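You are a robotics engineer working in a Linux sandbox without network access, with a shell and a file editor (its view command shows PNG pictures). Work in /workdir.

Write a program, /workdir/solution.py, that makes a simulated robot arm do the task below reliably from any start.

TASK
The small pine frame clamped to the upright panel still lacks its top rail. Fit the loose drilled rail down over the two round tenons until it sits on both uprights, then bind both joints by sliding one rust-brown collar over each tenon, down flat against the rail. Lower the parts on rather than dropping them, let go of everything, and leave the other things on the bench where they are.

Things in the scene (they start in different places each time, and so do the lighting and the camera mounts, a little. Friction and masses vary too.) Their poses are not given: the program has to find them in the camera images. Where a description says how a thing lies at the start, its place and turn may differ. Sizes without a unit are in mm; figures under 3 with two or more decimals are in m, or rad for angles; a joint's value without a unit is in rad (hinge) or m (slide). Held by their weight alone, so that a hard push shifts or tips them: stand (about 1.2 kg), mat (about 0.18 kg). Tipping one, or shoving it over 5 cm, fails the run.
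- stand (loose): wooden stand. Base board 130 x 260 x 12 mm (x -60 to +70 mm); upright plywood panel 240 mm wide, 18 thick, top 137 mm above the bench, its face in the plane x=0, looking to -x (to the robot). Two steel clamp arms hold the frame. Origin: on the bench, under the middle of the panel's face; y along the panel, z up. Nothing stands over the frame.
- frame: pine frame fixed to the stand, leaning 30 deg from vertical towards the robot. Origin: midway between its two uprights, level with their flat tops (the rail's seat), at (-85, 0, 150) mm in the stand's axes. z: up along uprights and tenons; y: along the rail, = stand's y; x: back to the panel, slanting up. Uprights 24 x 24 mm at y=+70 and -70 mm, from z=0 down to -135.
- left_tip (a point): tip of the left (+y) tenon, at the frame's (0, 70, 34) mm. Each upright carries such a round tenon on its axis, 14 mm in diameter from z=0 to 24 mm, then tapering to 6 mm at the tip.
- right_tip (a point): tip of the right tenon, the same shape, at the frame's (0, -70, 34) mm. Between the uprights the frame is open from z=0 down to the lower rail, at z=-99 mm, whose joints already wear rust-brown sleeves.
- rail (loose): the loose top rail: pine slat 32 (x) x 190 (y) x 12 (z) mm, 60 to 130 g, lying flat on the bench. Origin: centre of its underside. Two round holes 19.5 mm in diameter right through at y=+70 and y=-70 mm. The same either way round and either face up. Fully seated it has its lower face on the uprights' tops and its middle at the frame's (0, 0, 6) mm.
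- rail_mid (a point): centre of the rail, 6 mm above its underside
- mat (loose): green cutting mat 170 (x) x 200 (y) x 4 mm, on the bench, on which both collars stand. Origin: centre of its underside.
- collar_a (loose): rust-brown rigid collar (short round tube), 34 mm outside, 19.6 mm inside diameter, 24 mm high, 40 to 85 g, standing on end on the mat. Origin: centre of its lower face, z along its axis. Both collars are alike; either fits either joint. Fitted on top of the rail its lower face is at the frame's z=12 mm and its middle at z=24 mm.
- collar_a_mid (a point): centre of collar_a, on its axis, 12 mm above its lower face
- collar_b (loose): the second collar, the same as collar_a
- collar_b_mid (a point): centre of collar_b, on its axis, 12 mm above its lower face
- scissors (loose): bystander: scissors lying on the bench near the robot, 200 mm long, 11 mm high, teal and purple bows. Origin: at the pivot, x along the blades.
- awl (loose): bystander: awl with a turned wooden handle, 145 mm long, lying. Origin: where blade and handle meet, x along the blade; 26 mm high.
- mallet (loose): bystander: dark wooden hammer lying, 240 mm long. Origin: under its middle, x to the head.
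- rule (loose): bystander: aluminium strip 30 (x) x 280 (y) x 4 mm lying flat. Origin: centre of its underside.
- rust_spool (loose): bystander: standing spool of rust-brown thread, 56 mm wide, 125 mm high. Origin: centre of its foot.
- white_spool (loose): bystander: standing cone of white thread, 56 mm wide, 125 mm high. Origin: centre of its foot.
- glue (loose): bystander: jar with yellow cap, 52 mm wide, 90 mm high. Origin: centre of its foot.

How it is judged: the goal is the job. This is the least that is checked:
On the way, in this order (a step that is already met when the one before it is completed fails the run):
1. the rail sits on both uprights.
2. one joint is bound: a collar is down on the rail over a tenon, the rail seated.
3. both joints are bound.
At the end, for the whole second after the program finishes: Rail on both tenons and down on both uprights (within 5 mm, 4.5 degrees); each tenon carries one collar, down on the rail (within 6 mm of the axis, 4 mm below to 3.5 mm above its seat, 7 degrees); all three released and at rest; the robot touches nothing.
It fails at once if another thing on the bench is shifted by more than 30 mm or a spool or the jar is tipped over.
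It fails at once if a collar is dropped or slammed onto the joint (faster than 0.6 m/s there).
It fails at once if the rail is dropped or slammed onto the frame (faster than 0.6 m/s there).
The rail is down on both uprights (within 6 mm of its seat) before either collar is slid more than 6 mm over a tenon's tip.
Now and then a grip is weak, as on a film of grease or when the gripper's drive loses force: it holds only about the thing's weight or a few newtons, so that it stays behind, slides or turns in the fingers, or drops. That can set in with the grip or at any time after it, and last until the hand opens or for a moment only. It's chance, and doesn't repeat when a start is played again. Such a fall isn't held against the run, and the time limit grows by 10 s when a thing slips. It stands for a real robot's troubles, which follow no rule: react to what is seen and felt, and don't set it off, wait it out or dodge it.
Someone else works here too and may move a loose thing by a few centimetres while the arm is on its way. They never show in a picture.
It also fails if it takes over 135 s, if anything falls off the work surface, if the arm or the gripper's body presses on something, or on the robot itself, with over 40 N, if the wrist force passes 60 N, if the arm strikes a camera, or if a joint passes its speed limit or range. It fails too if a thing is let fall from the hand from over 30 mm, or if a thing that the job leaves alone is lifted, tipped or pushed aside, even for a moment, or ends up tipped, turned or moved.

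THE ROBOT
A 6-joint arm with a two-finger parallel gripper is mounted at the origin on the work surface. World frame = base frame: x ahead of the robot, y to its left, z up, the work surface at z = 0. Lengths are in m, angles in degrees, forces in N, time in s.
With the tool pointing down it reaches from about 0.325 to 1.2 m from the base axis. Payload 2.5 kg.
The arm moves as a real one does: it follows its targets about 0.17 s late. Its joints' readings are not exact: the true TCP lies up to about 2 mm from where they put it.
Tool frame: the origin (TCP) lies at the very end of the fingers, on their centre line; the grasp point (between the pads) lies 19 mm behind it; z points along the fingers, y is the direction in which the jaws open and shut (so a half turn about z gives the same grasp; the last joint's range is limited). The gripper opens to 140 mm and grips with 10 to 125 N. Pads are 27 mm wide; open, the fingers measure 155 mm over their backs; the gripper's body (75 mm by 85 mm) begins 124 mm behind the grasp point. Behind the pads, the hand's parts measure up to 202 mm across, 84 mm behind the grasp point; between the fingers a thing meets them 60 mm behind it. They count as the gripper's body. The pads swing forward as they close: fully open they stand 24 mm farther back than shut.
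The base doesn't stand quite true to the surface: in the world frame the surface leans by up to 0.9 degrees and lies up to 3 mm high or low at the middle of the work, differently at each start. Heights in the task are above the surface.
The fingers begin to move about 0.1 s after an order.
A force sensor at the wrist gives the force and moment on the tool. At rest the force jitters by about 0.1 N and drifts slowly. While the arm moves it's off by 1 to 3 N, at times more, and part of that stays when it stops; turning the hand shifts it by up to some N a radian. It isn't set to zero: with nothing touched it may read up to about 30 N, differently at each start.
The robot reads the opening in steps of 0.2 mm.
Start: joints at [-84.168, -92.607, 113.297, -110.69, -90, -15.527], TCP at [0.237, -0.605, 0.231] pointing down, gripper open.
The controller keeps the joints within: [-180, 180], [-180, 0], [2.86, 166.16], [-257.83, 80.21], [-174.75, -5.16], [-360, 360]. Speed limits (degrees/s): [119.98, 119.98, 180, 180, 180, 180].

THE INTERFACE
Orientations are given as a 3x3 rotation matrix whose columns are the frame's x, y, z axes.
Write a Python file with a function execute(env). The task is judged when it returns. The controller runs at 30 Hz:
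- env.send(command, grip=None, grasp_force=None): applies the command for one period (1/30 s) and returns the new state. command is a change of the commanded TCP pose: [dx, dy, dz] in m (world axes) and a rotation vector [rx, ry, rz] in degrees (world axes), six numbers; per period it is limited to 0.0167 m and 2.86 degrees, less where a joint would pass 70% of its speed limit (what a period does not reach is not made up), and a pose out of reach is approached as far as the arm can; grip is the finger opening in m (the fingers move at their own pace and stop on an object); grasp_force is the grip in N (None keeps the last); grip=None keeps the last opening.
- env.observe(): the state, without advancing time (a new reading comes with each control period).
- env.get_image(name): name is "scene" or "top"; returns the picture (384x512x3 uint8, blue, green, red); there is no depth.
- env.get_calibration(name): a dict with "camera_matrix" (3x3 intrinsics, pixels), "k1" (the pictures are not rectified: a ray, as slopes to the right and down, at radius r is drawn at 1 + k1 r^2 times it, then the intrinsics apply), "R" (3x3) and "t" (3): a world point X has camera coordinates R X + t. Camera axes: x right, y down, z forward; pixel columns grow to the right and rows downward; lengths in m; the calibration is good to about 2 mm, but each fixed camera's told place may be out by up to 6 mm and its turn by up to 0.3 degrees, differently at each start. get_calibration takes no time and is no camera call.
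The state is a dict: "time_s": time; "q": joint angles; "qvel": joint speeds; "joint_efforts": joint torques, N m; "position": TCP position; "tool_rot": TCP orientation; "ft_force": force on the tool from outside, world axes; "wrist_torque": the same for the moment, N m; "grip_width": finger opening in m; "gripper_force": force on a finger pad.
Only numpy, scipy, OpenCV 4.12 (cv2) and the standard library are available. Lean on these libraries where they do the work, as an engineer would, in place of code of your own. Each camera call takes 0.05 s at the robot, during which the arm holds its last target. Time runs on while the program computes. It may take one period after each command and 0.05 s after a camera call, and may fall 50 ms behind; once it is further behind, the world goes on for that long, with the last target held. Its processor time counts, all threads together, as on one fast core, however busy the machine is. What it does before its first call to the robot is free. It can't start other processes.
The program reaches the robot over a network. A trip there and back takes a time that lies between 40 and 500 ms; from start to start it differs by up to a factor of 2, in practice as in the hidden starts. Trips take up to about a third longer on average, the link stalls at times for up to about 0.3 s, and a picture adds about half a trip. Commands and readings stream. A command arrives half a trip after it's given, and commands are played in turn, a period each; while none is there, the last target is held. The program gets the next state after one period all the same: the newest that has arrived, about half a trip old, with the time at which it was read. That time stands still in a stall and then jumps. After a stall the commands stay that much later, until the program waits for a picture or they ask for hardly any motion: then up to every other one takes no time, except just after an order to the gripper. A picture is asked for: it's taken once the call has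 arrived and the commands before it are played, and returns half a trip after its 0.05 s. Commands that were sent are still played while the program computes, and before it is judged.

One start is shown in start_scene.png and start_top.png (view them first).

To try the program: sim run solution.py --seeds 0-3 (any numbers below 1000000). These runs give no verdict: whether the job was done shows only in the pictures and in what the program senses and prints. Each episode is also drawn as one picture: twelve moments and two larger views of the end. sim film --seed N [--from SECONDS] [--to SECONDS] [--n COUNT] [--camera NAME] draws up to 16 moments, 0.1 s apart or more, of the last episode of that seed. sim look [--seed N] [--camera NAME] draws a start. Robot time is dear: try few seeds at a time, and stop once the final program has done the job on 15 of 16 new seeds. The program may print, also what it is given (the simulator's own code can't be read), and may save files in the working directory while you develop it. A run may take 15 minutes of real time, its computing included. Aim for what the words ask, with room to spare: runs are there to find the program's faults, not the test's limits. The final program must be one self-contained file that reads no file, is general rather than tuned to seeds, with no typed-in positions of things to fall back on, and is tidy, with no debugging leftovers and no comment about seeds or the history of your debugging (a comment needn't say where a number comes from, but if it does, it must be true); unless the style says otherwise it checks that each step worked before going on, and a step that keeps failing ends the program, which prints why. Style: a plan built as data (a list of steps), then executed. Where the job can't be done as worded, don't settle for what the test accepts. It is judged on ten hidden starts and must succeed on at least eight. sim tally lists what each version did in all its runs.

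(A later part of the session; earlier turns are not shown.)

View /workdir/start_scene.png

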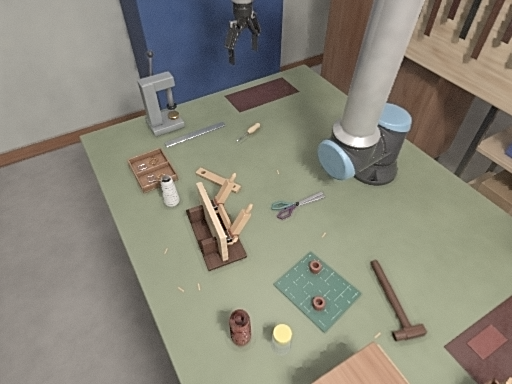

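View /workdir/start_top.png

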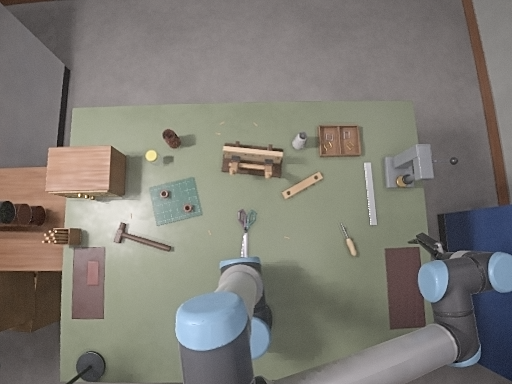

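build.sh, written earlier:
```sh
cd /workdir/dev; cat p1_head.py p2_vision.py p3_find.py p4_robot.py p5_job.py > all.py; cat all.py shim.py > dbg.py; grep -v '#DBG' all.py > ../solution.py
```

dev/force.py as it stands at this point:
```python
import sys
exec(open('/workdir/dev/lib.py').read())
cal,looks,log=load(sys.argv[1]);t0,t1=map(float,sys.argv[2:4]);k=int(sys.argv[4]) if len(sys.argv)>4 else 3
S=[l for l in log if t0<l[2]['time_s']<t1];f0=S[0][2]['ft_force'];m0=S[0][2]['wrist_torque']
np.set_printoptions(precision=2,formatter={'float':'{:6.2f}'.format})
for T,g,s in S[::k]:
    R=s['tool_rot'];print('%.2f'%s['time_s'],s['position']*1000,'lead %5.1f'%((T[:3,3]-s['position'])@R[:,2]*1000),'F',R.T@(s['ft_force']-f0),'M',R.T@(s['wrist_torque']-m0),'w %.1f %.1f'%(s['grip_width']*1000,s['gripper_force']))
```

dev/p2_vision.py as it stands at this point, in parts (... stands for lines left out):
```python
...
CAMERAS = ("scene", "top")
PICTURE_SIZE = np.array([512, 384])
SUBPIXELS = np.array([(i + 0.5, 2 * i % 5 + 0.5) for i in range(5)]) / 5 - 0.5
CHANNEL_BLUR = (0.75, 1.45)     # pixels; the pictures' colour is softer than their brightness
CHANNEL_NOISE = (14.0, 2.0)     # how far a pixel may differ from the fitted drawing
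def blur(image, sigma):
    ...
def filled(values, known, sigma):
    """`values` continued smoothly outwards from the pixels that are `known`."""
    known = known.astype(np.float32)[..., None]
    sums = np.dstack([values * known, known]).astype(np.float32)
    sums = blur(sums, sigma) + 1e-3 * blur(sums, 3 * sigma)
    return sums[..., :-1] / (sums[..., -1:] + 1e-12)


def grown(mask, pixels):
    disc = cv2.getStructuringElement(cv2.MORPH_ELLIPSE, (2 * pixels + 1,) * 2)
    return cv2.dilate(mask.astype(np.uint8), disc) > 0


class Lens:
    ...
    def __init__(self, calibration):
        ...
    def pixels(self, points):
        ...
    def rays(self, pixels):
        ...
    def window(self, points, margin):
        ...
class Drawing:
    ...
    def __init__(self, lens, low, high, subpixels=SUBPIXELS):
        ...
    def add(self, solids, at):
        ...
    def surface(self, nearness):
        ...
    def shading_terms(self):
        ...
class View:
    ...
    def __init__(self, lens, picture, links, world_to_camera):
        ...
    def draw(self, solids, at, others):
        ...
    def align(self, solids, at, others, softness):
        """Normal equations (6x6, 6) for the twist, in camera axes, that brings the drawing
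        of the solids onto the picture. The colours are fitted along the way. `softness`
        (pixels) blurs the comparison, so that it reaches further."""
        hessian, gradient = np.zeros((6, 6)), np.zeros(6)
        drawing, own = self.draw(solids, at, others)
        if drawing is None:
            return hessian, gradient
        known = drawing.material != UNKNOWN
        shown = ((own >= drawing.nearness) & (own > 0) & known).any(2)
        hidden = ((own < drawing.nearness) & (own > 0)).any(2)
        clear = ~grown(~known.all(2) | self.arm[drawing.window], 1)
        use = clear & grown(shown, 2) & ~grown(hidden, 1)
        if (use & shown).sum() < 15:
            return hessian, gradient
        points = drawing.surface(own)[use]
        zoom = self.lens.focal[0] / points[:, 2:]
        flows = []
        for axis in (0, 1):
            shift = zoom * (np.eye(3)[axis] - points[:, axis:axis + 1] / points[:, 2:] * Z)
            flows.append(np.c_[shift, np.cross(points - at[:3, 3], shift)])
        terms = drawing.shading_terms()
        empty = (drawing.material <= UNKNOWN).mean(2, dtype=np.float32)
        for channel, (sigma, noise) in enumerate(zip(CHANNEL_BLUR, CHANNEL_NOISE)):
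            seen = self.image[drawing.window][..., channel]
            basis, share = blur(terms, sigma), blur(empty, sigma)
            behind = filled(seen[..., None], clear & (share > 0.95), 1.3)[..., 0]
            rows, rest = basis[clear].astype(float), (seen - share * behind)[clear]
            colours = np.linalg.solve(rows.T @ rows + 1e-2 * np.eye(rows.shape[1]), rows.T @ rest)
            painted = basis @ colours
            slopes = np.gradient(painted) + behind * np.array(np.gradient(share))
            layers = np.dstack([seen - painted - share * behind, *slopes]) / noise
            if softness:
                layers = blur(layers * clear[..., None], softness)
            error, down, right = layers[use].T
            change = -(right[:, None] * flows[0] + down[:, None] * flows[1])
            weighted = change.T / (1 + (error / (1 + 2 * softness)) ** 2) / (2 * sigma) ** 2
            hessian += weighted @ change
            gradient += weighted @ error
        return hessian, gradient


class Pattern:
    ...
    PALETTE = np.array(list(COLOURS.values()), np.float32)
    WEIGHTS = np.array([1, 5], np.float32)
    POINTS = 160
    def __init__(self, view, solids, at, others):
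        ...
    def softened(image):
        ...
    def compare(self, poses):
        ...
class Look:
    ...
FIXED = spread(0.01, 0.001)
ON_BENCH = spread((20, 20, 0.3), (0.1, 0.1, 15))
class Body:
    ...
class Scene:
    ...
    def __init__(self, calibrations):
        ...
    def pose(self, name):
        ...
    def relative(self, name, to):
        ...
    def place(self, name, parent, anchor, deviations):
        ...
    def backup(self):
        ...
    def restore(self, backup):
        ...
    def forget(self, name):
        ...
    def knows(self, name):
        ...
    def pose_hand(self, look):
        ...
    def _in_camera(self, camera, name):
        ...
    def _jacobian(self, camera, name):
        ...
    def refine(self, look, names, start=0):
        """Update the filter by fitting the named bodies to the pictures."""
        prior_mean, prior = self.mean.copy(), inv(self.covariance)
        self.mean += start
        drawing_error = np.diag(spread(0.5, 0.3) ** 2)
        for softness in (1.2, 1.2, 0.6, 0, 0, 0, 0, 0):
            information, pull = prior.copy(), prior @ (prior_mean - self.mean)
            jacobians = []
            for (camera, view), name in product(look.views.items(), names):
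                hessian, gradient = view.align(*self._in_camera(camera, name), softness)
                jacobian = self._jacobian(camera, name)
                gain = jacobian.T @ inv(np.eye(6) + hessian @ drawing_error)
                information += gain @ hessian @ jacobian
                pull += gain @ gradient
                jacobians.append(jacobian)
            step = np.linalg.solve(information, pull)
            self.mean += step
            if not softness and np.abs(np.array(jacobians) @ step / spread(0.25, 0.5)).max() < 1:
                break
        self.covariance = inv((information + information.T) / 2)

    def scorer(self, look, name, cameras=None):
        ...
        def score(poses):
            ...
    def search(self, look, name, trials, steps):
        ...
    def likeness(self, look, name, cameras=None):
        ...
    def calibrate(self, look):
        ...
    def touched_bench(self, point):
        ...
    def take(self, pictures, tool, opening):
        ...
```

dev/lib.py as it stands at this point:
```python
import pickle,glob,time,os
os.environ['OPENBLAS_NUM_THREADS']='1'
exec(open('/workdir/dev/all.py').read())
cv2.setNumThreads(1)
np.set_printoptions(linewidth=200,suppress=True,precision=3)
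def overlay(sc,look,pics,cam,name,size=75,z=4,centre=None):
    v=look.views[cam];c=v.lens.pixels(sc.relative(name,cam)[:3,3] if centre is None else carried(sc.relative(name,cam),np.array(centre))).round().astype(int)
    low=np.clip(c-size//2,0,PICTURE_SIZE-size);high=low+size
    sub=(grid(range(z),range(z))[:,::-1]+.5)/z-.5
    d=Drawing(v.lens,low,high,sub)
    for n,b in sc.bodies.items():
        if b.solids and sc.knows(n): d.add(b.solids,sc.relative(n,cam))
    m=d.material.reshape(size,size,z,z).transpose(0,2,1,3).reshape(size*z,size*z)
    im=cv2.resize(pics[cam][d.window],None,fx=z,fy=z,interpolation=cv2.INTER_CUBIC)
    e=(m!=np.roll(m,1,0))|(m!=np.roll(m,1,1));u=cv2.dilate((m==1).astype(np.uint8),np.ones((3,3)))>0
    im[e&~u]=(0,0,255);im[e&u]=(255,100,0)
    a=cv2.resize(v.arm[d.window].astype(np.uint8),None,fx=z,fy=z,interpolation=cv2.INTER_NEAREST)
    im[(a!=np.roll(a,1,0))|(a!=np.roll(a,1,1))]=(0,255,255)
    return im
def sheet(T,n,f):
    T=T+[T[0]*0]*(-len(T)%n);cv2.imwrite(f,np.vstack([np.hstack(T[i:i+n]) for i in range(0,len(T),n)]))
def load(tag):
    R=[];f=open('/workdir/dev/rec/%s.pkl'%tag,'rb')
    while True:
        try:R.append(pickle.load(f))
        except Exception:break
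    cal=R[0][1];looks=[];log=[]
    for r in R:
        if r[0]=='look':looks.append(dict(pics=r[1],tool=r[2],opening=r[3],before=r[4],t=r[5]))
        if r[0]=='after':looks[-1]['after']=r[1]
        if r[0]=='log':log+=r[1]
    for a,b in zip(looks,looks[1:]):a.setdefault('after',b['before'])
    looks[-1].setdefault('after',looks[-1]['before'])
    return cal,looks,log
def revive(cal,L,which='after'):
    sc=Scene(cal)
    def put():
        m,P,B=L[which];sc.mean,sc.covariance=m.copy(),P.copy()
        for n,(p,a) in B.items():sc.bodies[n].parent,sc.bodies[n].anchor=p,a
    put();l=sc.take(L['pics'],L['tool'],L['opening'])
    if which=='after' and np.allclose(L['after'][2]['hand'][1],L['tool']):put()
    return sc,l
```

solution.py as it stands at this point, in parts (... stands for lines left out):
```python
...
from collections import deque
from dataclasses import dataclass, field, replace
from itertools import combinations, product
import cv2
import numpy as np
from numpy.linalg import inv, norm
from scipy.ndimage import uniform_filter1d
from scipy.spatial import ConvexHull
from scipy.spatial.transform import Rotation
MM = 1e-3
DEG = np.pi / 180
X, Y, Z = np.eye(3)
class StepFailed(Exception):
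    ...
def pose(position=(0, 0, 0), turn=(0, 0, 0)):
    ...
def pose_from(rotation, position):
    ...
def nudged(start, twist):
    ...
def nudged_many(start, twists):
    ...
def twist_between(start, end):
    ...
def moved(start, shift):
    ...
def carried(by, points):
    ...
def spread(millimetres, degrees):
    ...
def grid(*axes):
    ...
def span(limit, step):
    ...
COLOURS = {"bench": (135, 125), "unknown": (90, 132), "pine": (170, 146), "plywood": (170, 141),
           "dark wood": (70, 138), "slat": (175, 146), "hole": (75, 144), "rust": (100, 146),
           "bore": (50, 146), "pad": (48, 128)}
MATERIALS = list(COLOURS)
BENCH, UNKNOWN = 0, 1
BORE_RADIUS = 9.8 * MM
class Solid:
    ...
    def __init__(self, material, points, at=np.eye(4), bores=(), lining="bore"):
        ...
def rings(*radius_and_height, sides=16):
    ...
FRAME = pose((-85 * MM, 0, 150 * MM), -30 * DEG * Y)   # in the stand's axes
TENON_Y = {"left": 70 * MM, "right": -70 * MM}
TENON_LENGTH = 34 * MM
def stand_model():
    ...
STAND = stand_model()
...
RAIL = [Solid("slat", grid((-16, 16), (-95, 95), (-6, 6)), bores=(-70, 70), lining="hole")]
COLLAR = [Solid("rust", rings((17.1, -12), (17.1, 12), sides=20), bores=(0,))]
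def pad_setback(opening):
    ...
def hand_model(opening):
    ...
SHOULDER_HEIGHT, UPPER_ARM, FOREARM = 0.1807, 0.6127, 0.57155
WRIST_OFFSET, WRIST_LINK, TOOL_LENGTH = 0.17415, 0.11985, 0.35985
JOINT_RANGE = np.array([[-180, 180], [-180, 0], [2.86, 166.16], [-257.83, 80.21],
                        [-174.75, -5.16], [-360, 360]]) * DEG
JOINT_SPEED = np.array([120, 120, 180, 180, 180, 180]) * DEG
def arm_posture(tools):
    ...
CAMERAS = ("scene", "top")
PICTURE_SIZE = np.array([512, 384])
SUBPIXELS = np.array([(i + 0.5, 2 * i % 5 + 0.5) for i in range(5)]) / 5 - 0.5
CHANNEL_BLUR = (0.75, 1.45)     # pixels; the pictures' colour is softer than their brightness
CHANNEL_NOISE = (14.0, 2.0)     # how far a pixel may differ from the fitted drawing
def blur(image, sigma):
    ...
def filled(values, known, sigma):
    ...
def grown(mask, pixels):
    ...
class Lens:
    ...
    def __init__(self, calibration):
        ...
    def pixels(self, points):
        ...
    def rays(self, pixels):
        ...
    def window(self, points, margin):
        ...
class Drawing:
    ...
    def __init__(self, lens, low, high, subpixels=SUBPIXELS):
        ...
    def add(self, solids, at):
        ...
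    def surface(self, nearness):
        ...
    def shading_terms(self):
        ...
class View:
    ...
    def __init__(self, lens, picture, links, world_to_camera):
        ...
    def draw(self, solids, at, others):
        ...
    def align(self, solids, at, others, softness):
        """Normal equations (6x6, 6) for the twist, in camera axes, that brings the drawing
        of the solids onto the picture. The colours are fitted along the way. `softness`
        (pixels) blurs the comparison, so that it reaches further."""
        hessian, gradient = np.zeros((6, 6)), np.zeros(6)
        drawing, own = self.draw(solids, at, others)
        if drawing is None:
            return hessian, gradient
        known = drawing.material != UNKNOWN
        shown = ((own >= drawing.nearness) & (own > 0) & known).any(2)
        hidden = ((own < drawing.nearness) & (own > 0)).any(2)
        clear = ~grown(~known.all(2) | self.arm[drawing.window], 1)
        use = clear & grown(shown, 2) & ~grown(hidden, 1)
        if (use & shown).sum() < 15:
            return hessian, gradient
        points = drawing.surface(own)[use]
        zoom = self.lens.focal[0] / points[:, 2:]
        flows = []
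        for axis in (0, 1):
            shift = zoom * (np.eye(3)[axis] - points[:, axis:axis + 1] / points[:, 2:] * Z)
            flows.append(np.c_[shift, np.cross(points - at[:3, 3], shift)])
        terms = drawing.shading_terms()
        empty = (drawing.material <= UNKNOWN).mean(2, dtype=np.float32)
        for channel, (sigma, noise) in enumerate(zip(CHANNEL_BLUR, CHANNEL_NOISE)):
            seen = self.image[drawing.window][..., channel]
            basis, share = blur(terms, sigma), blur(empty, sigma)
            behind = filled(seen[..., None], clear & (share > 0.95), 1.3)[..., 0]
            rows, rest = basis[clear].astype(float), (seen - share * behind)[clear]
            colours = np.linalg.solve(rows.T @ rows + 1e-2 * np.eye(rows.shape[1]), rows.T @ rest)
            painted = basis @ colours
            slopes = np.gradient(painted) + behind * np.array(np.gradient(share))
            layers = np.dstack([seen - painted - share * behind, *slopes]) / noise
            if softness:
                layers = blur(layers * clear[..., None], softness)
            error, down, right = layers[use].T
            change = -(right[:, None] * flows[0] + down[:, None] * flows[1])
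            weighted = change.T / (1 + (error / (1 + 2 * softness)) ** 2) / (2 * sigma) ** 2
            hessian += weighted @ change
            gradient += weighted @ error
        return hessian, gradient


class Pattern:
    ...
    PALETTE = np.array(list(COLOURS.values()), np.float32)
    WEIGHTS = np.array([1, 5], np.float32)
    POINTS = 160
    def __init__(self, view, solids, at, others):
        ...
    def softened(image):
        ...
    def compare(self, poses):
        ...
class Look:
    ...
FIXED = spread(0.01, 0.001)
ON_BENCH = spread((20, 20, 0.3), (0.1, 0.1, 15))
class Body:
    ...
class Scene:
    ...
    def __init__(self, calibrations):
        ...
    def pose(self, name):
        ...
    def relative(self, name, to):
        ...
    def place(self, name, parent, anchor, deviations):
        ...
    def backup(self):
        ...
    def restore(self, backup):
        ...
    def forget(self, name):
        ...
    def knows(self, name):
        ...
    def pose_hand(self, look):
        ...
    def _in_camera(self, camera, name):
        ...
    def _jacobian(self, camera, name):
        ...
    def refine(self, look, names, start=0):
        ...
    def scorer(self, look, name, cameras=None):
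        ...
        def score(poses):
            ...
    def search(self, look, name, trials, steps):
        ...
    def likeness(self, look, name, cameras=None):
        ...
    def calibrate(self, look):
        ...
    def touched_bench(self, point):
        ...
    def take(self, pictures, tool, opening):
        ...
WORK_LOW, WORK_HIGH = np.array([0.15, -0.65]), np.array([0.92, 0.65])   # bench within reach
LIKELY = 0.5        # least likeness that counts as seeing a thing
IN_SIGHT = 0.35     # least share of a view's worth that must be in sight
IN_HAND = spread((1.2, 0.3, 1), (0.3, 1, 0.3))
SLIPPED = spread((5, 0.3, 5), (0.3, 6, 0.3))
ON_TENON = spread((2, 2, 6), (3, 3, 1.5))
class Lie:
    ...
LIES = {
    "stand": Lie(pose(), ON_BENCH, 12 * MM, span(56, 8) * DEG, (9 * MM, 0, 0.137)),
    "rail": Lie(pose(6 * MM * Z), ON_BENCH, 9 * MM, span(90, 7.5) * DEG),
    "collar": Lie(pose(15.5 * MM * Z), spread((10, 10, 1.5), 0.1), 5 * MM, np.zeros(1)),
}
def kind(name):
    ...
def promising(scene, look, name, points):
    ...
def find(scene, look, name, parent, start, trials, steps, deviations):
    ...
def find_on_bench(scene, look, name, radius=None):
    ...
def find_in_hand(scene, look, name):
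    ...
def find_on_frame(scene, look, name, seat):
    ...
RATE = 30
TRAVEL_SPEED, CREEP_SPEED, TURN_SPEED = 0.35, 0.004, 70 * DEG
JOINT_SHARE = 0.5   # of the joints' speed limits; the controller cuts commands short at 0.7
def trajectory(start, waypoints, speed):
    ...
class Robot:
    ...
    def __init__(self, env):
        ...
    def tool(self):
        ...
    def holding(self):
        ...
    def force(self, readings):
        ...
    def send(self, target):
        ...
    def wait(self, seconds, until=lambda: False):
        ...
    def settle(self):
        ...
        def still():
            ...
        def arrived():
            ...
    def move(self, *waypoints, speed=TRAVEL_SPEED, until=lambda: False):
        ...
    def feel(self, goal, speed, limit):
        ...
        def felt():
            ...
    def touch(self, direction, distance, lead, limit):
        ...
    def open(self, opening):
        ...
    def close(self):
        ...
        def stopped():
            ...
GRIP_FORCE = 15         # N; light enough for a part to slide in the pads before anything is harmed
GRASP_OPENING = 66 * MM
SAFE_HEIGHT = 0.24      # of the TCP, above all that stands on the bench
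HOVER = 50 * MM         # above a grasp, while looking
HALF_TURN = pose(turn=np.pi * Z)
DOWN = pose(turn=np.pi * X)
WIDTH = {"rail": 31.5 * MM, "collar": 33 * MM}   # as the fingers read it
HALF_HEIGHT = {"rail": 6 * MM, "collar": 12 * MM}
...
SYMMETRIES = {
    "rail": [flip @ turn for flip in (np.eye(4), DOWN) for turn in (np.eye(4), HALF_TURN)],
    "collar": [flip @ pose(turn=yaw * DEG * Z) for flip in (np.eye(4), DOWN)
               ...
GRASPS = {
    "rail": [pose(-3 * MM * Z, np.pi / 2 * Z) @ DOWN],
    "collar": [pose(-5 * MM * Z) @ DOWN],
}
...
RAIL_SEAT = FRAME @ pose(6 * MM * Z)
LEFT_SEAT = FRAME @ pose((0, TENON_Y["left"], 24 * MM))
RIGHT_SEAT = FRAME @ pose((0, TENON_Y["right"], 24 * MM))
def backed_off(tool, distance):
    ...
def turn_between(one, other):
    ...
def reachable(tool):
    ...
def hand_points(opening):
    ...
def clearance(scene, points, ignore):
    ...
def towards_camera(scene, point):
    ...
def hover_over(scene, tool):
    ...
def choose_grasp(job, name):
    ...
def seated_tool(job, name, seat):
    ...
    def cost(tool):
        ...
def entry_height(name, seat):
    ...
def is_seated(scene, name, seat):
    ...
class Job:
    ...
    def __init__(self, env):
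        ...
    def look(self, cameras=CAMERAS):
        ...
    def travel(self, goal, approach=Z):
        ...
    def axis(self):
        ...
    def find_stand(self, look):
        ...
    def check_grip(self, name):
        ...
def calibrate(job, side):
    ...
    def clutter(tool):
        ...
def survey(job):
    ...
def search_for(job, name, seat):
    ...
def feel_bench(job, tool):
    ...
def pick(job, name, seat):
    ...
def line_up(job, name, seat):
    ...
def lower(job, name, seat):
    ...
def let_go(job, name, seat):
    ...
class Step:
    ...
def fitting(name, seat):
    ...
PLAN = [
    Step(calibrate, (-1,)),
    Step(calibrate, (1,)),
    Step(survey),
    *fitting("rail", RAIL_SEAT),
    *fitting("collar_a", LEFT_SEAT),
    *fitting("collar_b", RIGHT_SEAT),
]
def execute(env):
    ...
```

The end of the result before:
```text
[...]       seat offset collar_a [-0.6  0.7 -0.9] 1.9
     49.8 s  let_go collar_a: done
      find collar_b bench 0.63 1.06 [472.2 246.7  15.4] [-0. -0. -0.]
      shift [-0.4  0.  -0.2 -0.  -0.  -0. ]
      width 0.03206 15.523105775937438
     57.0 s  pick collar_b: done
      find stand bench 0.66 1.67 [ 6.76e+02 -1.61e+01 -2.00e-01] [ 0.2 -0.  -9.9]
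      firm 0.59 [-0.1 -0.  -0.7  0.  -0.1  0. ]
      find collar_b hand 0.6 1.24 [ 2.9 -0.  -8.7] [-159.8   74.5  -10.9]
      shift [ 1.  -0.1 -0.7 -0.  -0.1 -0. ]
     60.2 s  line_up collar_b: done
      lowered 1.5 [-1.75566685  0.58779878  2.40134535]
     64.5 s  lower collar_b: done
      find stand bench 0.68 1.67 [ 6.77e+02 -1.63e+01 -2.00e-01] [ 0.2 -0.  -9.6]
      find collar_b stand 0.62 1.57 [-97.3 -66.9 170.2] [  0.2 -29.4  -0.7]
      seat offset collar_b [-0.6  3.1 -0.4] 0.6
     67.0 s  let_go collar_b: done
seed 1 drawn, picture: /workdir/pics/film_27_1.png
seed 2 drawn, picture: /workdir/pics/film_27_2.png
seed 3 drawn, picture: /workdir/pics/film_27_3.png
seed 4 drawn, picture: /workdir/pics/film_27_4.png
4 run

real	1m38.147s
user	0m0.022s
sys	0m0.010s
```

```bash
cd /workdir; python3 - <<'E'
exec(open('/workdir/dev/lib.py').read())
T=[]
for tag in ('0.4479','0.4739','0.4743','0.4321'):
    cal,looks,log=load(tag)
    for L in looks:
        for n in ('collar_a','collar_b'):
            if L['before'][2][n][0]=='hand':
                sc,l=revive(cal,L)
                for c in CAMERAS:
                    o=overlay(sc,l,L['pics'],c,n,28,8);B=dict(sc.bodies)
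                    u=l.views[c].lens.pixels(sc.relative(n,c)[:3,3]).round().astype(int)-14
                    T+=[o,cv2.resize(L['pics'][c][u[1]:u[1]+28,u[0]:u[0]+28],None,fx=8,fy=8,interpolation=cv2.INTER_CUBIC)]
sheet(T,8,'dev/a.png')
E
python3 dev/force.py 0.4739 22 28.8 4 | cut -c1-130;  python3 dev/force.py 0.4739 34 37 3 | cut -c1-130
```

View /workdir/dev/a.png

```text
22.06 [562.15 -268.86  -2.57] lead   0.9 F [  0.00   0.00   0.00] M [  0.00   0.00   0.00] w 66.0 0.0
22.19 [562.13 -268.85  -2.91] lead   0.9 F [ -0.08   0.21  -0.03] M [  0.01   0.00   0.01] w 66.0 0.0
22.33 [562.17 -268.88  -3.27] lead   1.0 F [ -0.11   0.09  -0.04] M [  0.01   0.00   0.01] w 66.0 0.0
22.38 [562.14 -268.83  -3.35] lead   1.0 F [  0.01   0.08   0.04] M [  0.01   0.00   0.02] w 66.0 0.0
22.47 [562.15 -268.85  -3.40] lead   1.0 F [ -0.05   0.09   0.13] M [  0.00  -0.00   0.01] w 66.0 0.0
22.71 [562.18 -268.88  -3.64] lead   0.9 F [ -0.06   0.24  -0.10] M [  0.01   0.00   0.00] w 66.0 0.0
22.87 [562.16 -268.85  -4.06] lead   0.9 F [ -0.06   0.17   0.01] M [ -0.00   0.01  -0.01] w 66.0 0.0
22.91 [562.13 -268.88  -4.14] lead   1.0 F [  0.05   0.27   0.10] M [  0.01   0.01   0.02] w 66.0 0.0
23.04 [562.14 -268.82  -4.32] lead   1.0 F [ -0.11   0.20   0.05] M [  0.01   0.01   0.01] w 66.0 0.0
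23.20 [562.15 -268.86  -4.35] lead   1.0 F [ -0.17   0.15  -0.09] M [  0.01   0.00   0.01] w 66.0 0.0
23.40 [562.16 -268.87  -4.79] lead   0.9 F [ -0.30   0.19   0.01] M [  0.01   0.01   0.02] w 66.0 0.0
23.52 [562.14 -268.88  -5.01] lead   1.0 F [  0.00   0.33  -0.11] M [  0.00   0.01   0.01] w 66.0 0.0
23.62 [562.14 -268.85  -5.16] lead   1.0 F [ -0.04   0.16  -0.10] M [  0.01  -0.01   0.01] w 66.0 0.0
23.75 [562.16 -268.87  -5.25] lead   1.0 F [ -0.10   0.10  -0.18] M [  0.01   0.01   0.00] w 66.0 0.0
23.87 [562.17 -268.87  -5.37] lead   1.0 F [ -0.02   0.17  -0.15] M [  0.01   0.00   0.02] w 66.0 0.0
24.06 [562.15 -268.85  -5.80] lead   0.8 F [ -0.04   0.21  -0.07] M [  0.01  -0.00   0.01] w 66.0 0.0
24.20 [562.16 -268.88  -6.01] lead   0.9 F [ -0.02   0.20  -0.24] M [ -0.00   0.00   0.01] w 66.0 0.0
24.33 [562.11 -268.84  -6.20] lead   0.9 F [ -0.07   0.20  -0.15] M [  0.01   0.00   0.00] w 66.0 0.0
24.47 [562.16 -268.86  -6.30] lead   1.0 F [  0.02   0.13  -0.19] M [  0.01   0.00   0.01] w 66.0 0.0
24.59 [562.14 -268.88  -6.50] lead   0.9 F [ -0.06   0.02  -0.10] M [ -0.00  -0.00  -0.00] w 66.0 0.0
24.71 [562.13 -268.85  -6.76] lead   1.0 F [  0.14   0.31  -0.02] M [  0.02  -0.01  -0.01] w 66.0 0.0
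24.85 [562.14 -268.87  -6.99] lead   0.9 F [ -0.06   0.23  -0.03] M [  0.00  -0.00   0.01] w 66.0 0.0
24.98 [562.13 -268.84  -7.13] lead   1.0 F [ -0.03   0.16  -0.09] M [  0.01   0.00   0.01] w 66.0 0.0
25.06 [562.14 -268.84  -7.20] lead   1.0 F [ -0.00   0.19  -0.05] M [  0.02   0.01   0.01] w 66.0 0.0
25.26 [562.18 -268.87  -7.48] lead   1.0 F [ -0.59   0.74  -2.37] M [ -0.15  -0.23  -0.03] w 66.0 1.2
25.38 [562.28 -268.92  -7.58] lead  -0.8 F [ -2.21   3.25  -7.81] M [ -0.79  -0.83  -0.09] w 66.0 4.0
25.51 [562.36 -268.96  -7.63] lead  -6.1 F [ -3.38   5.18 -12.16] M [ -1.30  -1.29  -0.14] w 66.0 6.0
25.67 [562.37 -268.97  -7.71] lead  -7.0 F [ -4.27   6.43 -15.14] M [ -1.69  -1.61  -0.18] w 66.0 7.6
25.79 [562.42 -268.97  -7.69] lead  -7.0 F [ -4.52   7.22 -15.90] M [ -1.90  -1.73  -0.19] w 66.0 8.0
25.91 [562.18 -268.84  -7.48] lead  -6.8 F [ -0.32   1.03  -1.18] M [ -0.26  -0.14  -0.02] w 66.0 0.7
26.04 [562.10 -268.74  -5.99] lead  -5.3 F [ -0.26   0.55   0.32] M [ -0.00  -0.00   0.01] w 66.0 0.0
26.20 [562.30 -268.66  -2.00] lead  -1.3 F [ -0.08   0.28   0.10] M [  0.01   0.00   0.01] w 66.0 0.0
26.30 [562.30 -268.61  -1.07] lead  -0.4 F [ -0.02   0.38   0.09] M [  0.01   0.00   0.00] w 66.0 0.0
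26.37 [562.31 -268.60  -0.84] lead  -0.2 F [ -0.03   0.30   0.42] M [  0.01  -0.00   0.01] w 66.0 0.0
26.57 [562.24 -268.57  -0.70] lead  -0.0 F [  0.13   0.29   0.28] M [  0.01   0.00   0.00] w 66.0 0.0
26.68 [562.25 -268.51  -0.68] lead   0.0 F [  0.04   0.24   0.26] M [  0.02   0.00   0.00] w 66.0 0.0
26.83 [562.28 -268.57  -0.65] lead   0.0 F [  0.06   0.18   0.25] M [  0.01   0.00   0.00] w 66.0 0.0
27.00 [562.28 -268.54  -0.67] lead   0.0 F [  0.08   0.33   0.32] M [  0.01  -0.00  -0.00] w 66.0 0.0
27.13 [562.28 -268.52  -0.68] lead   0.0 F [  0.08   0.28   0.33] M [  0.01  -0.00  -0.00] w 43.7 0.0
27.24 [562.36 -268.66  -0.58] lead   0.1 F [  0.26  -0.02  -0.54] M [  0.08   0.10  -0.01] w 31.1 15.0
27.40 [562.37 -268.64  -0.56] lead   0.1 F [  0.17   0.07  -0.88] M [  0.05   0.03  -0.00] w 31.1 15.0
27.53 [562.37 -268.63  -0.56] lead  -7.9 F [  0.29   0.07  -0.72] M [  0.05   0.03   0.01] w 31.1 15.0
27.66 [562.36 -268.65  -0.57] lead -23.9 F [  0.13   0.02  -0.81] M [  0.04   0.04  -0.00] w 31.1 15.0
27.67 [562.36 -268.65  -0.56] lead -39.9 F [  0.11  -0.02  -0.82] M [  0.04   0.04   0.01] w 31.1 15.0
27.80 [562.38 -268.65  -0.54] lead -49.6 F [  0.16   0.13  -0.72] M [  0.05   0.04   0.01] w 31.1 15.0
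28.07 [562.00 -268.36   6.51] lead -42.8 F [  0.46   0.20   1.83] M [  0.01  -0.01   0.01] w 30.5 19.8
28.19 [562.24 -268.62  18.07] lead -31.2 F [  0.07   0.35   1.48] M [  0.02   0.00   0.02] w 30.5 19.8
28.32 [562.21 -268.63  30.46] lead -18.9 F [  0.42   0.38   0.81] M [ -0.02  -0.01   0.01] w 30.5 19.8
28.40 [562.36 -268.78  37.96] lead -11.4 F [ -0.46  -0.52   0.84] M [  0.01  -0.00   0.01] w 30.5 19.8
28.53 [562.36 -268.79  45.94] lead  -3.4 F [ -0.55  -0.10   0.55] M [  0.01  -0.00  -0.01] w 30.5 19.8
28.69 [562.26 -268.72  48.75] lead  -0.6 F [ -0.18  -0.08   1.17] M [  0.01  -0.01  -0.00] w 30.5 19.8
34.01 [532.49  19.38 194.47] lead  17.8 F [  0.00   0.00   0.00] M [  0.00   0.00   0.00] w 30.5 19.8
34.11 [534.25  19.03 190.83] lead  16.3 F [ -0.74  -0.63  -0.55] M [  0.01  -0.02  -0.01] w 30.5 19.8
34.25 [536.77  18.59 185.73] lead  13.1 F [  0.14  -0.68   0.62] M [  0.01  -0.02   0.00] w 30.5 19.8
34.35 [537.57  18.45 184.23] lead  13.9 F [ -0.20  -0.06  -0.38] M [  0.02  -0.01   0.01] w 30.5 19.8
34.45 [538.28  18.33 183.16] lead  15.1 F [ -0.07  -0.21   0.00] M [  0.01  -0.01  -0.01] w 30.5 19.8
34.47 [538.43  18.29 182.91] lead  17.3 F [ -0.13  -0.10   0.07] M [  0.01  -0.01  -0.00] w 30.5 19.8
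34.65 [540.40  17.98 179.44] lead  15.8 F [ -0.12  -0.16   0.06] M [  0.01  -0.01  -0.00] w 30.5 19.8
34.73 [541.32  17.83 177.86] lead  16.5 F [  0.01  -0.05   0.10] M [  0.01  -0.01  -0.01] w 30.5 19.8
34.83 [542.53  17.62 175.76] lead  16.5 F [ -0.08  -0.11   0.13] M [  0.01  -0.01  -0.00] w 30.5 19.8
34.95 [543.91  17.41 173.24] lead  16.1 F [ -0.10   0.03  -0.06] M [  0.02  -0.02   0.00] w 30.5 19.8
35.05 [545.12  17.23 171.18] lead  16.3 F [  0.16   0.25   0.06] M [  0.01   0.00  -0.01] w 30.5 19.8
35.11 [545.83  17.10 169.94] lead  17.2 F [ -0.03   0.12   0.28] M [  0.02  -0.01   0.00] w 30.5 19.8
35.21 [547.06  16.89 167.80] lead  15.5 F [ -0.14  -0.12   0.20] M [  0.01  -0.02   0.00] w 30.5 19.8
35.27 [547.88  16.78 166.35] lead  13.9 F [  0.36  -0.33   0.17] M [  0.02  -0.01  -0.00] w 30.5 19.8
35.38 [549.13  16.56 164.20] lead  11.6 F [ -0.53   0.13  -0.37] M [  0.01  -0.02   0.01] w 30.5 19.8
35.56 [551.36  16.22 160.19] lead   7.3 F [ -0.18   0.30  -0.16] M [  0.01  -0.01  -0.01] w 30.5 19.8
35.61 [551.97  16.15 159.12] lead   6.4 F [ -0.08  -0.11  -0.04] M [  0.03  -0.01   0.00] w 30.5 19.8
35.71 [553.20  15.94 156.97] lead   4.2 F [ -0.29   0.11   0.36] M [  0.01  -0.02  -0.00] w 30.5 19.8
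35.83 [554.25  15.75 155.25] lead   2.5 F [ -0.19  -0.10  -8.94] M [ -0.17  -0.13   0.01] w 30.5 20.4
35.92 [555.06  15.58 155.19] lead   1.2 F [ -0.24  -0.76 -11.15] M [  0.17  -0.15   0.01] w 30.5 20.7
36.03 [555.52  15.49 155.12] lead  -0.8 F [ -0.36  -1.50 -13.53] M [  0.40  -0.16   0.03] w 30.5 20.8
36.12 [555.82  15.41 155.12] lead  -0.9 F [ -0.42  -1.92 -15.49] M [  0.64  -0.17   0.02] w 30.5 21.0
36.23 [556.14  15.32 155.08] lead  -1.1 F [ -0.37  -2.47 -17.42] M [  0.82  -0.17   0.02] w 30.5 21.2
36.30 [556.39  15.28 155.05] lead  -1.3 F [ -0.36  -2.81 -18.82] M [  0.98  -0.15   0.02] w 30.5 21.3
36.40 [556.60  15.25 155.05] lead  -1.4 F [ -0.45  -3.17 -18.93] M [  1.09  -0.22   0.01] w 30.5 21.3
36.54 [555.22  15.52 154.82] lead  -0.9 F [ -0.35  -4.12  -0.33] M [  1.42  -0.17   0.01] w 30.5 19.8
36.64 [554.72  15.63 155.27] lead  -0.2 F [ -0.27  -3.03   0.68] M [  1.09  -0.10  -0.02] w 30.5 19.7
36.72 [554.60  15.67 155.47] lead   0.0 F [ -0.28  -3.18   0.79] M [  1.11  -0.08  -0.00] w 30.5 19.7
36.82 [554.49  15.67 155.50] lead   0.1 F [ -0.33  -3.20   0.78] M [  1.12  -0.08  -0.01] w 30.5 19.7
36.92 [554.44  15.67 155.50] lead   0.1 F [ -0.26  -3.14   0.83] M [  1.09  -0.08  -0.01] w 30.5 19.7
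```

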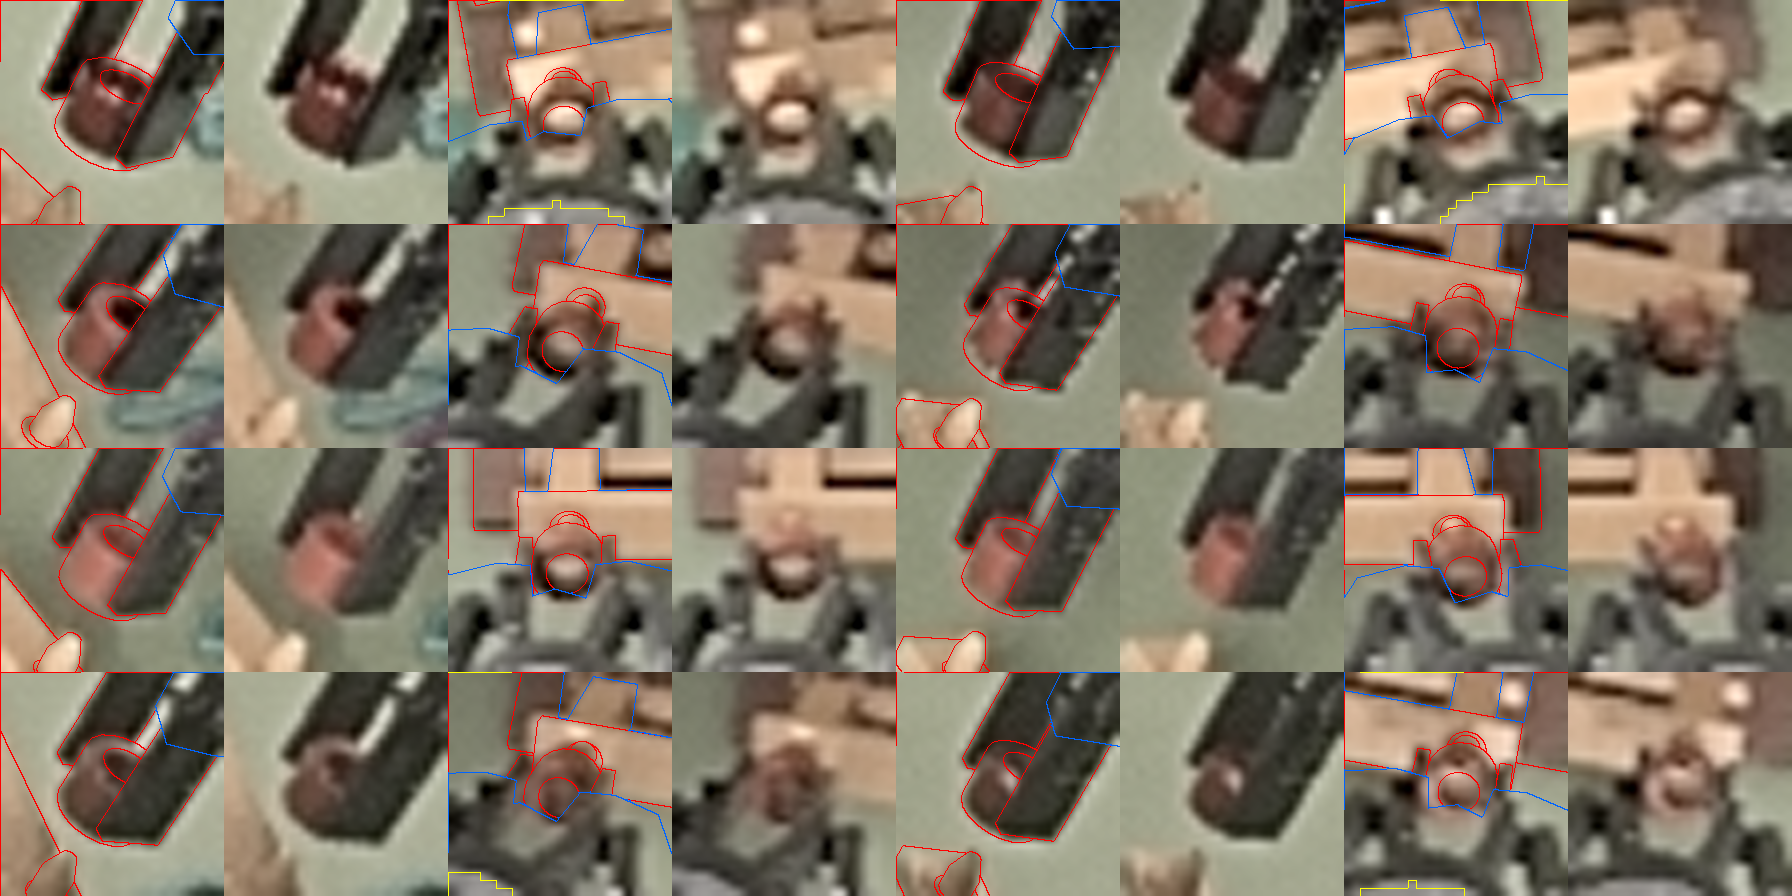

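```bash
cd /workdir; python3 - <<'E'
exec(open('/workdir/dev/ed.py').read())
edit('p2_vision.py','''        drawing_error = np.diag(spread(0.5, 0.3) ** 2)
''','','''                gain = jacobian.T @ inv(np.eye(6) + hessian @ drawing_error)
''','''                # No drawing is exact, least of all in its size, which tells the distance.
                along_ray = np.r_[self.relative(name, camera)[:3, 3], 0, 0, 0] * RAYK
                doubt = np.diag(spread(0.7, 0.3) ** 2) + np.outer(along_ray, along_ray)
                gain = jacobian.T @ inv(np.eye(6) + hessian @ doubt)
''')
E
sh dev/build.sh; cat > dev/t7.py <<'E'
exec(open('/workdir/dev/lib.py').read())
exec('\n'.join(l for l in open('/workdir/dev/all.py').read().split('\n') if '#DBG' not in l))
R=[load(t) for t in ('0.4479','0.4739','0.4743','0.4321')]
for RAYK,r,h,rot in ((0,17.1,12,6),(.03,17.1,12,6),(.03,16.3,11.5,6),(.03,16,11.2,6),(.03,16,11.2,3),(.03,15.5,11,3)):
    COLLAR[0]=Solid("rust", rings((r, -h), (r, h), sides=20), bores=(0,));E=[];SLIPPED=spread((5,.3,5),(.3,rot,.3))
    for cal,looks,log in R:
        for L in looks:
            for n in ('collar_a','collar_b'):
                if L['before'][2][n][0]=='hand':
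                    sc,l=revive(cal,L,'before');start=sc.relative(n,'hand');find_on_bench(sc,l,'stand',.03);sc.refine(l,['hand'])
                    trials = nudged_many(start, grid(span(21, 3) * MM, 0, span(15, 3) * MM, 0, 0, 0))
                    a=sc.likeness(l,n)[0];c=sc.search(l,n,trials,spread((3,0,3),0))[0]
                    find(sc,l,n,'hand',start,trials,spread((3,0,3),0),SLIPPED)
                    E.append(np.r_[(twist_between(start,sc.relative(n,'hand'))/spread(1,1))[[0,2,4]],(twist_between(start,c)/spread(1,1))[[0,2]],a,sc.likeness(l,n)[0]])
    print(RAYK,r,h,rot,np.mean(E,0),np.std(E,0))
E
python3 dev/t7.py
```

```text
0 17.1 12 6 [ 2.906 -4.124  3.304  3.219 -3.207  0.677  0.683] [1.974 1.573 5.027 2.056 1.466 0.067 0.07 ]
0.03 17.1 12 6 [ 2.949 -4.29   2.818  2.615 -2.856  0.676  0.689] [2.098 1.876 4.671 2.49  1.716 0.067 0.063]
0.03 16.3 11.5 6 [ 3.253 -3.702  2.24   3.018 -2.341  0.675  0.689] [1.389 1.536 4.479 2.322 1.919 0.066 0.071]
0.03 16 11.2 6 [ 3.514 -3.524  2.451  3.698 -3.275  0.675  0.691] [1.255 1.311 4.764 1.71  1.905 0.066 0.071]
0.03 16 11.2 3 [ 3.603 -3.649  0.642  3.698 -3.275  0.675  0.691] [1.318 1.437 1.735 1.71  1.905 0.066 0.073]
0.03 15.5 11 3 [ 3.749 -3.199  0.401  2.954 -1.686  0.663  0.688] [2.488 1.63  1.368 2.216 1.96  0.067 0.065]
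```

```bash
cd /workdir; cat > dev/t8.py <<'E'
exec(open('/workdir/dev/lib.py').read())
src='\n'.join(l for l in open('/workdir/dev/all.py').read().split('\n') if '#DBG' not in l)
src=src.replace("            if softness:\n","            DB.append((seen,painted+share*behind,use))\n            if softness:\n")
exec(src);DB=[];RAYK=.03
R=[load(t) for t in ('0.4479','0.4739','0.4743','0.4321')];T=[]
COLLAR[0]=Solid("rust", rings((16.6, -11.8), (16.6, 11.8), sides=20), bores=(0,))
for cal,looks,log in R:
    for L in looks:
        for n in ('collar_a','collar_b'):
            if L['before'][2][n][0]=='hand':
                sc,l=revive(cal,L,'before');start=sc.relative(n,'hand');find_on_bench(sc,l,'stand',.03);sc.refine(l,['hand'])
                out=[]
                for c in CAMERAS:
                    DB.clear();H,g=l.views[c].align(*sc._in_camera(c,n),0)
                    out.append(np.linalg.solve(H[:2,:2]+np.eye(2)*1e3,g[:2])*1000)
                    for (s,p,u),(o,k) in zip(DB,((0,1.3),(110,5))):
                        for im in ((s-o)*k,(p-o)*k,128+(s-p)*k*3*u):
                            T.append(cv2.resize(np.clip(im,0,255).astype(np.uint8),(150,150),interpolation=cv2.INTER_NEAREST))
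                    T+=[T[0]*0]*(-len(T)%6)
                print(out,sc.mean[sc.slot['hand']][:3]*1000,l.tool[:3,0])
sheet(T,12,'dev/a.png')
E
python3 dev/t8.py
```

View /workdir/dev/a.png

```text
[array([ 0.236, -0.02 ]), array([-0.336, -0.021])] [-0.167 -0.134  0.152] [0.858 0.156 0.49 ]
[array([ 0.393, -0.244]), array([ 0.062, -0.021])] [-0.174 -0.121  0.16 ] [0.859 0.151 0.49 ]
[array([ 0.375, -0.033]), array([ 0.152, -0.056])] [-0.258  0.138  0.018] [ 0.854 -0.144  0.5  ]
[array([ 0.441, -0.692]), array([ 0.117, -0.239])] [-0.285  0.158  0.002] [ 0.853 -0.149  0.501]
[array([ 0.139, -0.249]), array([0.255, 0.155])] [-0.101 -0.038  0.069] [0.86 0.03 0.51]
[array([ 0.161, -0.281]), array([ 0.196, -0.035])] [-0.061 -0.051  0.069] [0.859 0.025 0.511]
[array([ 0.194, -0.575]), array([-0.389, -0.131])] [-0.257  0.017  0.095] [ 0.857 -0.145  0.494]
[array([ 0.347, -0.451]), array([-0.513, -0.173])] [-0.111  0.044  0.006] [ 0.856 -0.149  0.495]
```

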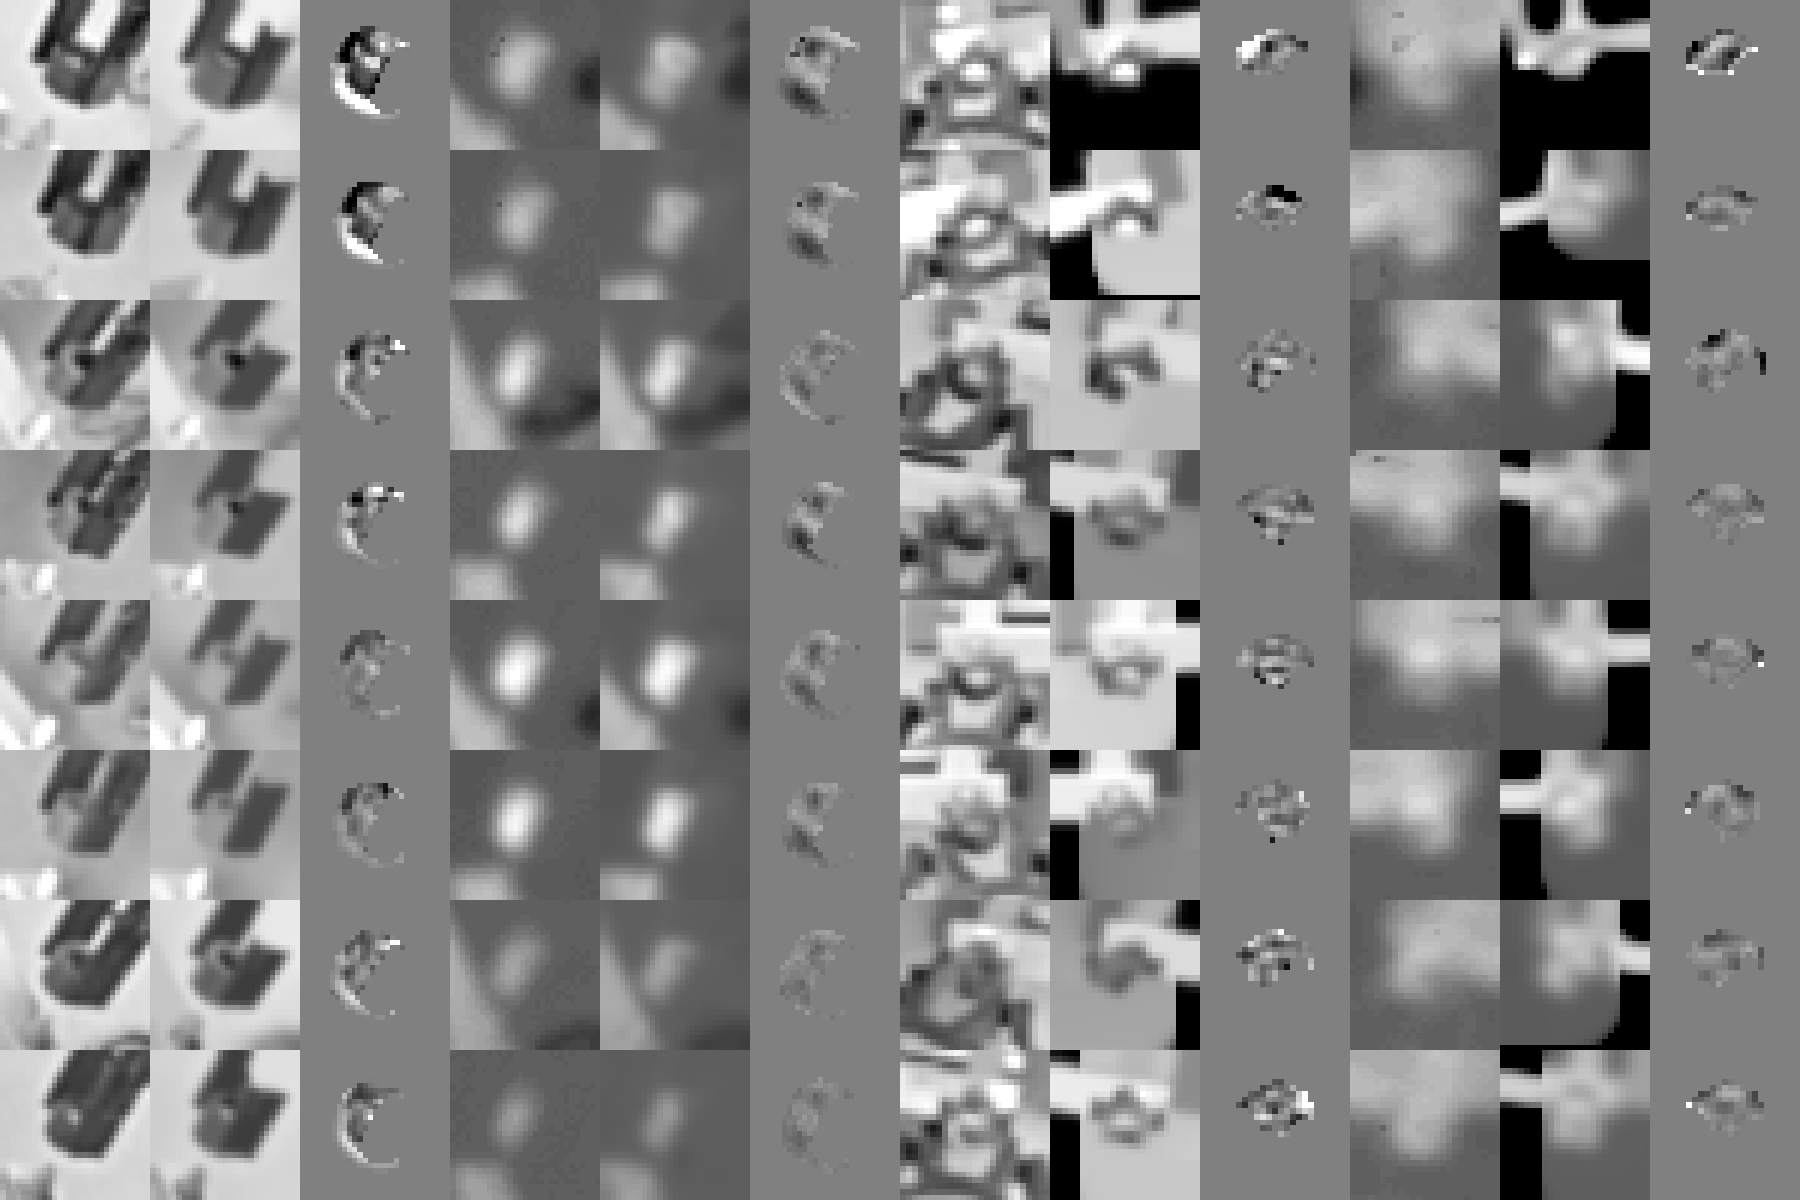

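```bash
cd /workdir; python3 - <<'E'
exec(open('/workdir/dev/ed.py').read())
cut('p2_vision.py','''            rows, rest = basis[clear]''','''        return hessian, gradient


class Pattern''','''            rest = seen - share * behind
            painted = basis @ ridge_fit(basis[clear], rest[clear], basis[clear].T)
            slopes = np.gradient(painted) + behind * np.array(np.gradient(share))
            layers = np.dstack([rest - painted, *slopes, basis]) / noise
            if softness:
                layers = blur(layers * clear[..., None], softness)
            error, down, right = layers[use][:, :3].T
            change = -(right[:, None] * flows[0] + down[:, None] * flows[1])
            weight = 1 / (1 + (error / (1 + 2 * softness)) ** 2)
            # Only that part of a change counts which other colours could not make as well.
            tints = layers[use][:, 3:] * noise
            change -= tints @ ridge_fit(tints, change, tints.T * weight)
            weighted = change.T * weight / (2 * sigma) ** 2
            hessian += weighted @ change
            gradient += weighted @ error
''')
edit('p2_vision.py','''basis @ ridge_fit(basis[clear], rest[clear], basis[clear].T)''','basis @ ridge_fit(basis[clear], rest[clear])',
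'ridge_fit(tints, change, tints.T * weight)','ridge_fit(tints, change, weight)',
'def grown(','''def ridge_fit(rows, values, weight=1.0):
    """Weighted least squares that tolerates dependent columns."""
    weighted = rows.T.astype(float) * weight
    return np.linalg.solve(weighted @ rows + 1e-2 * np.eye(rows.shape[1]), weighted @ values)


def grown(''')
E
sh dev/build.sh; python3 dev/t7.py; sed -i 's/ \* RAYK/ * 0.02/' dev/p2_vision.py; sh dev/build.sh
cat > dev/t6.py <<'E'
exec(open('/workdir/dev/lib.py').read())
exec('\n'.join(l for l in open('/workdir/dev/all.py').read().split('\n') if '#DBG' not in l))
TR={'0.4479':[0.52486,-0.27543,-0.00458],'0.4739':[0.54609,-0.25977,-0.00748],'0.4743':[0.51084,-0.27127,-0.00782],'0.4321':[0.52137,-0.26059,-0.00097]}
R={t:load(t) for t in TR}
def run(t):
    cal,looks,log=R[t];sc=Scene(cal);tk=lambda L:sc.take(L['pics'],L['tool'],L['opening'])
    l0=tk(looks[0]);sc.calibrate(tk(looks[1]));sc.calibrate(tk(looks[2]));sc.pose_hand(l0)
    old,_=revive(cal,looks[3],'before')
    for n in ('stand','rail','collar_a','collar_b'):
        sc.place(n,'bench',old.relative(n,'bench'),LIES[kind(n)].deviations);sc.refine(l0,[n])
    e=lambda:(inv(sc.pose('bench'))@np.r_[TR[t],1])[2]*1000+pad_setback(.066)*1000
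    a=e();sc.refine(tk(looks[3]),['hand']);J=np.zeros(48);J[14:17]=1,TR[t][1],-TR[t][0]
    return a,e(),np.sqrt(J@sc.covariance@J)*1000
print(np.array([run(t) for t in TR]).T.round(1).tolist())
E
python3 dev/t6.py
```

```text
0 17.1 12 6 [ 0.262 -3.401  1.742  2.627 -2.843  0.676  0.665] [1.401 1.891 3.183 1.342 1.47  0.063 0.076]
0.03 17.1 12 6 [ 0.528 -3.084  2.603  3.028 -2.863  0.673  0.664] [1.617 1.86  3.612 2.01  1.458 0.063 0.079]
0.03 16.3 11.5 6 [ 1.239 -2.592  2.66   3.092 -2.293  0.67   0.687] [1.242 1.593 2.577 2.351 2.022 0.065 0.064]
0.03 16 11.2 6 [ 1.684 -2.456  2.345  3.356 -2.588  0.668  0.685] [1.649 1.527 2.939 2.482 1.558 0.065 0.06 ]
0.03 16 11.2 3 [ 1.44  -2.56   0.805  3.356 -2.588  0.668  0.682] [1.567 1.656 1.094 2.482 1.558 0.065 0.061]
0.03 15.5 11 3 [ 2.095 -2.547  0.739  3.767 -2.295  0.661  0.678] [2.038 1.654 1.094 1.525 1.859 0.066 0.062]
[[3.7, 0.5, -0.3, 5.2], [3.6, 0.8, 0.4, 5.3], [1.9, 1.9, 2.0, 1.9]]
```

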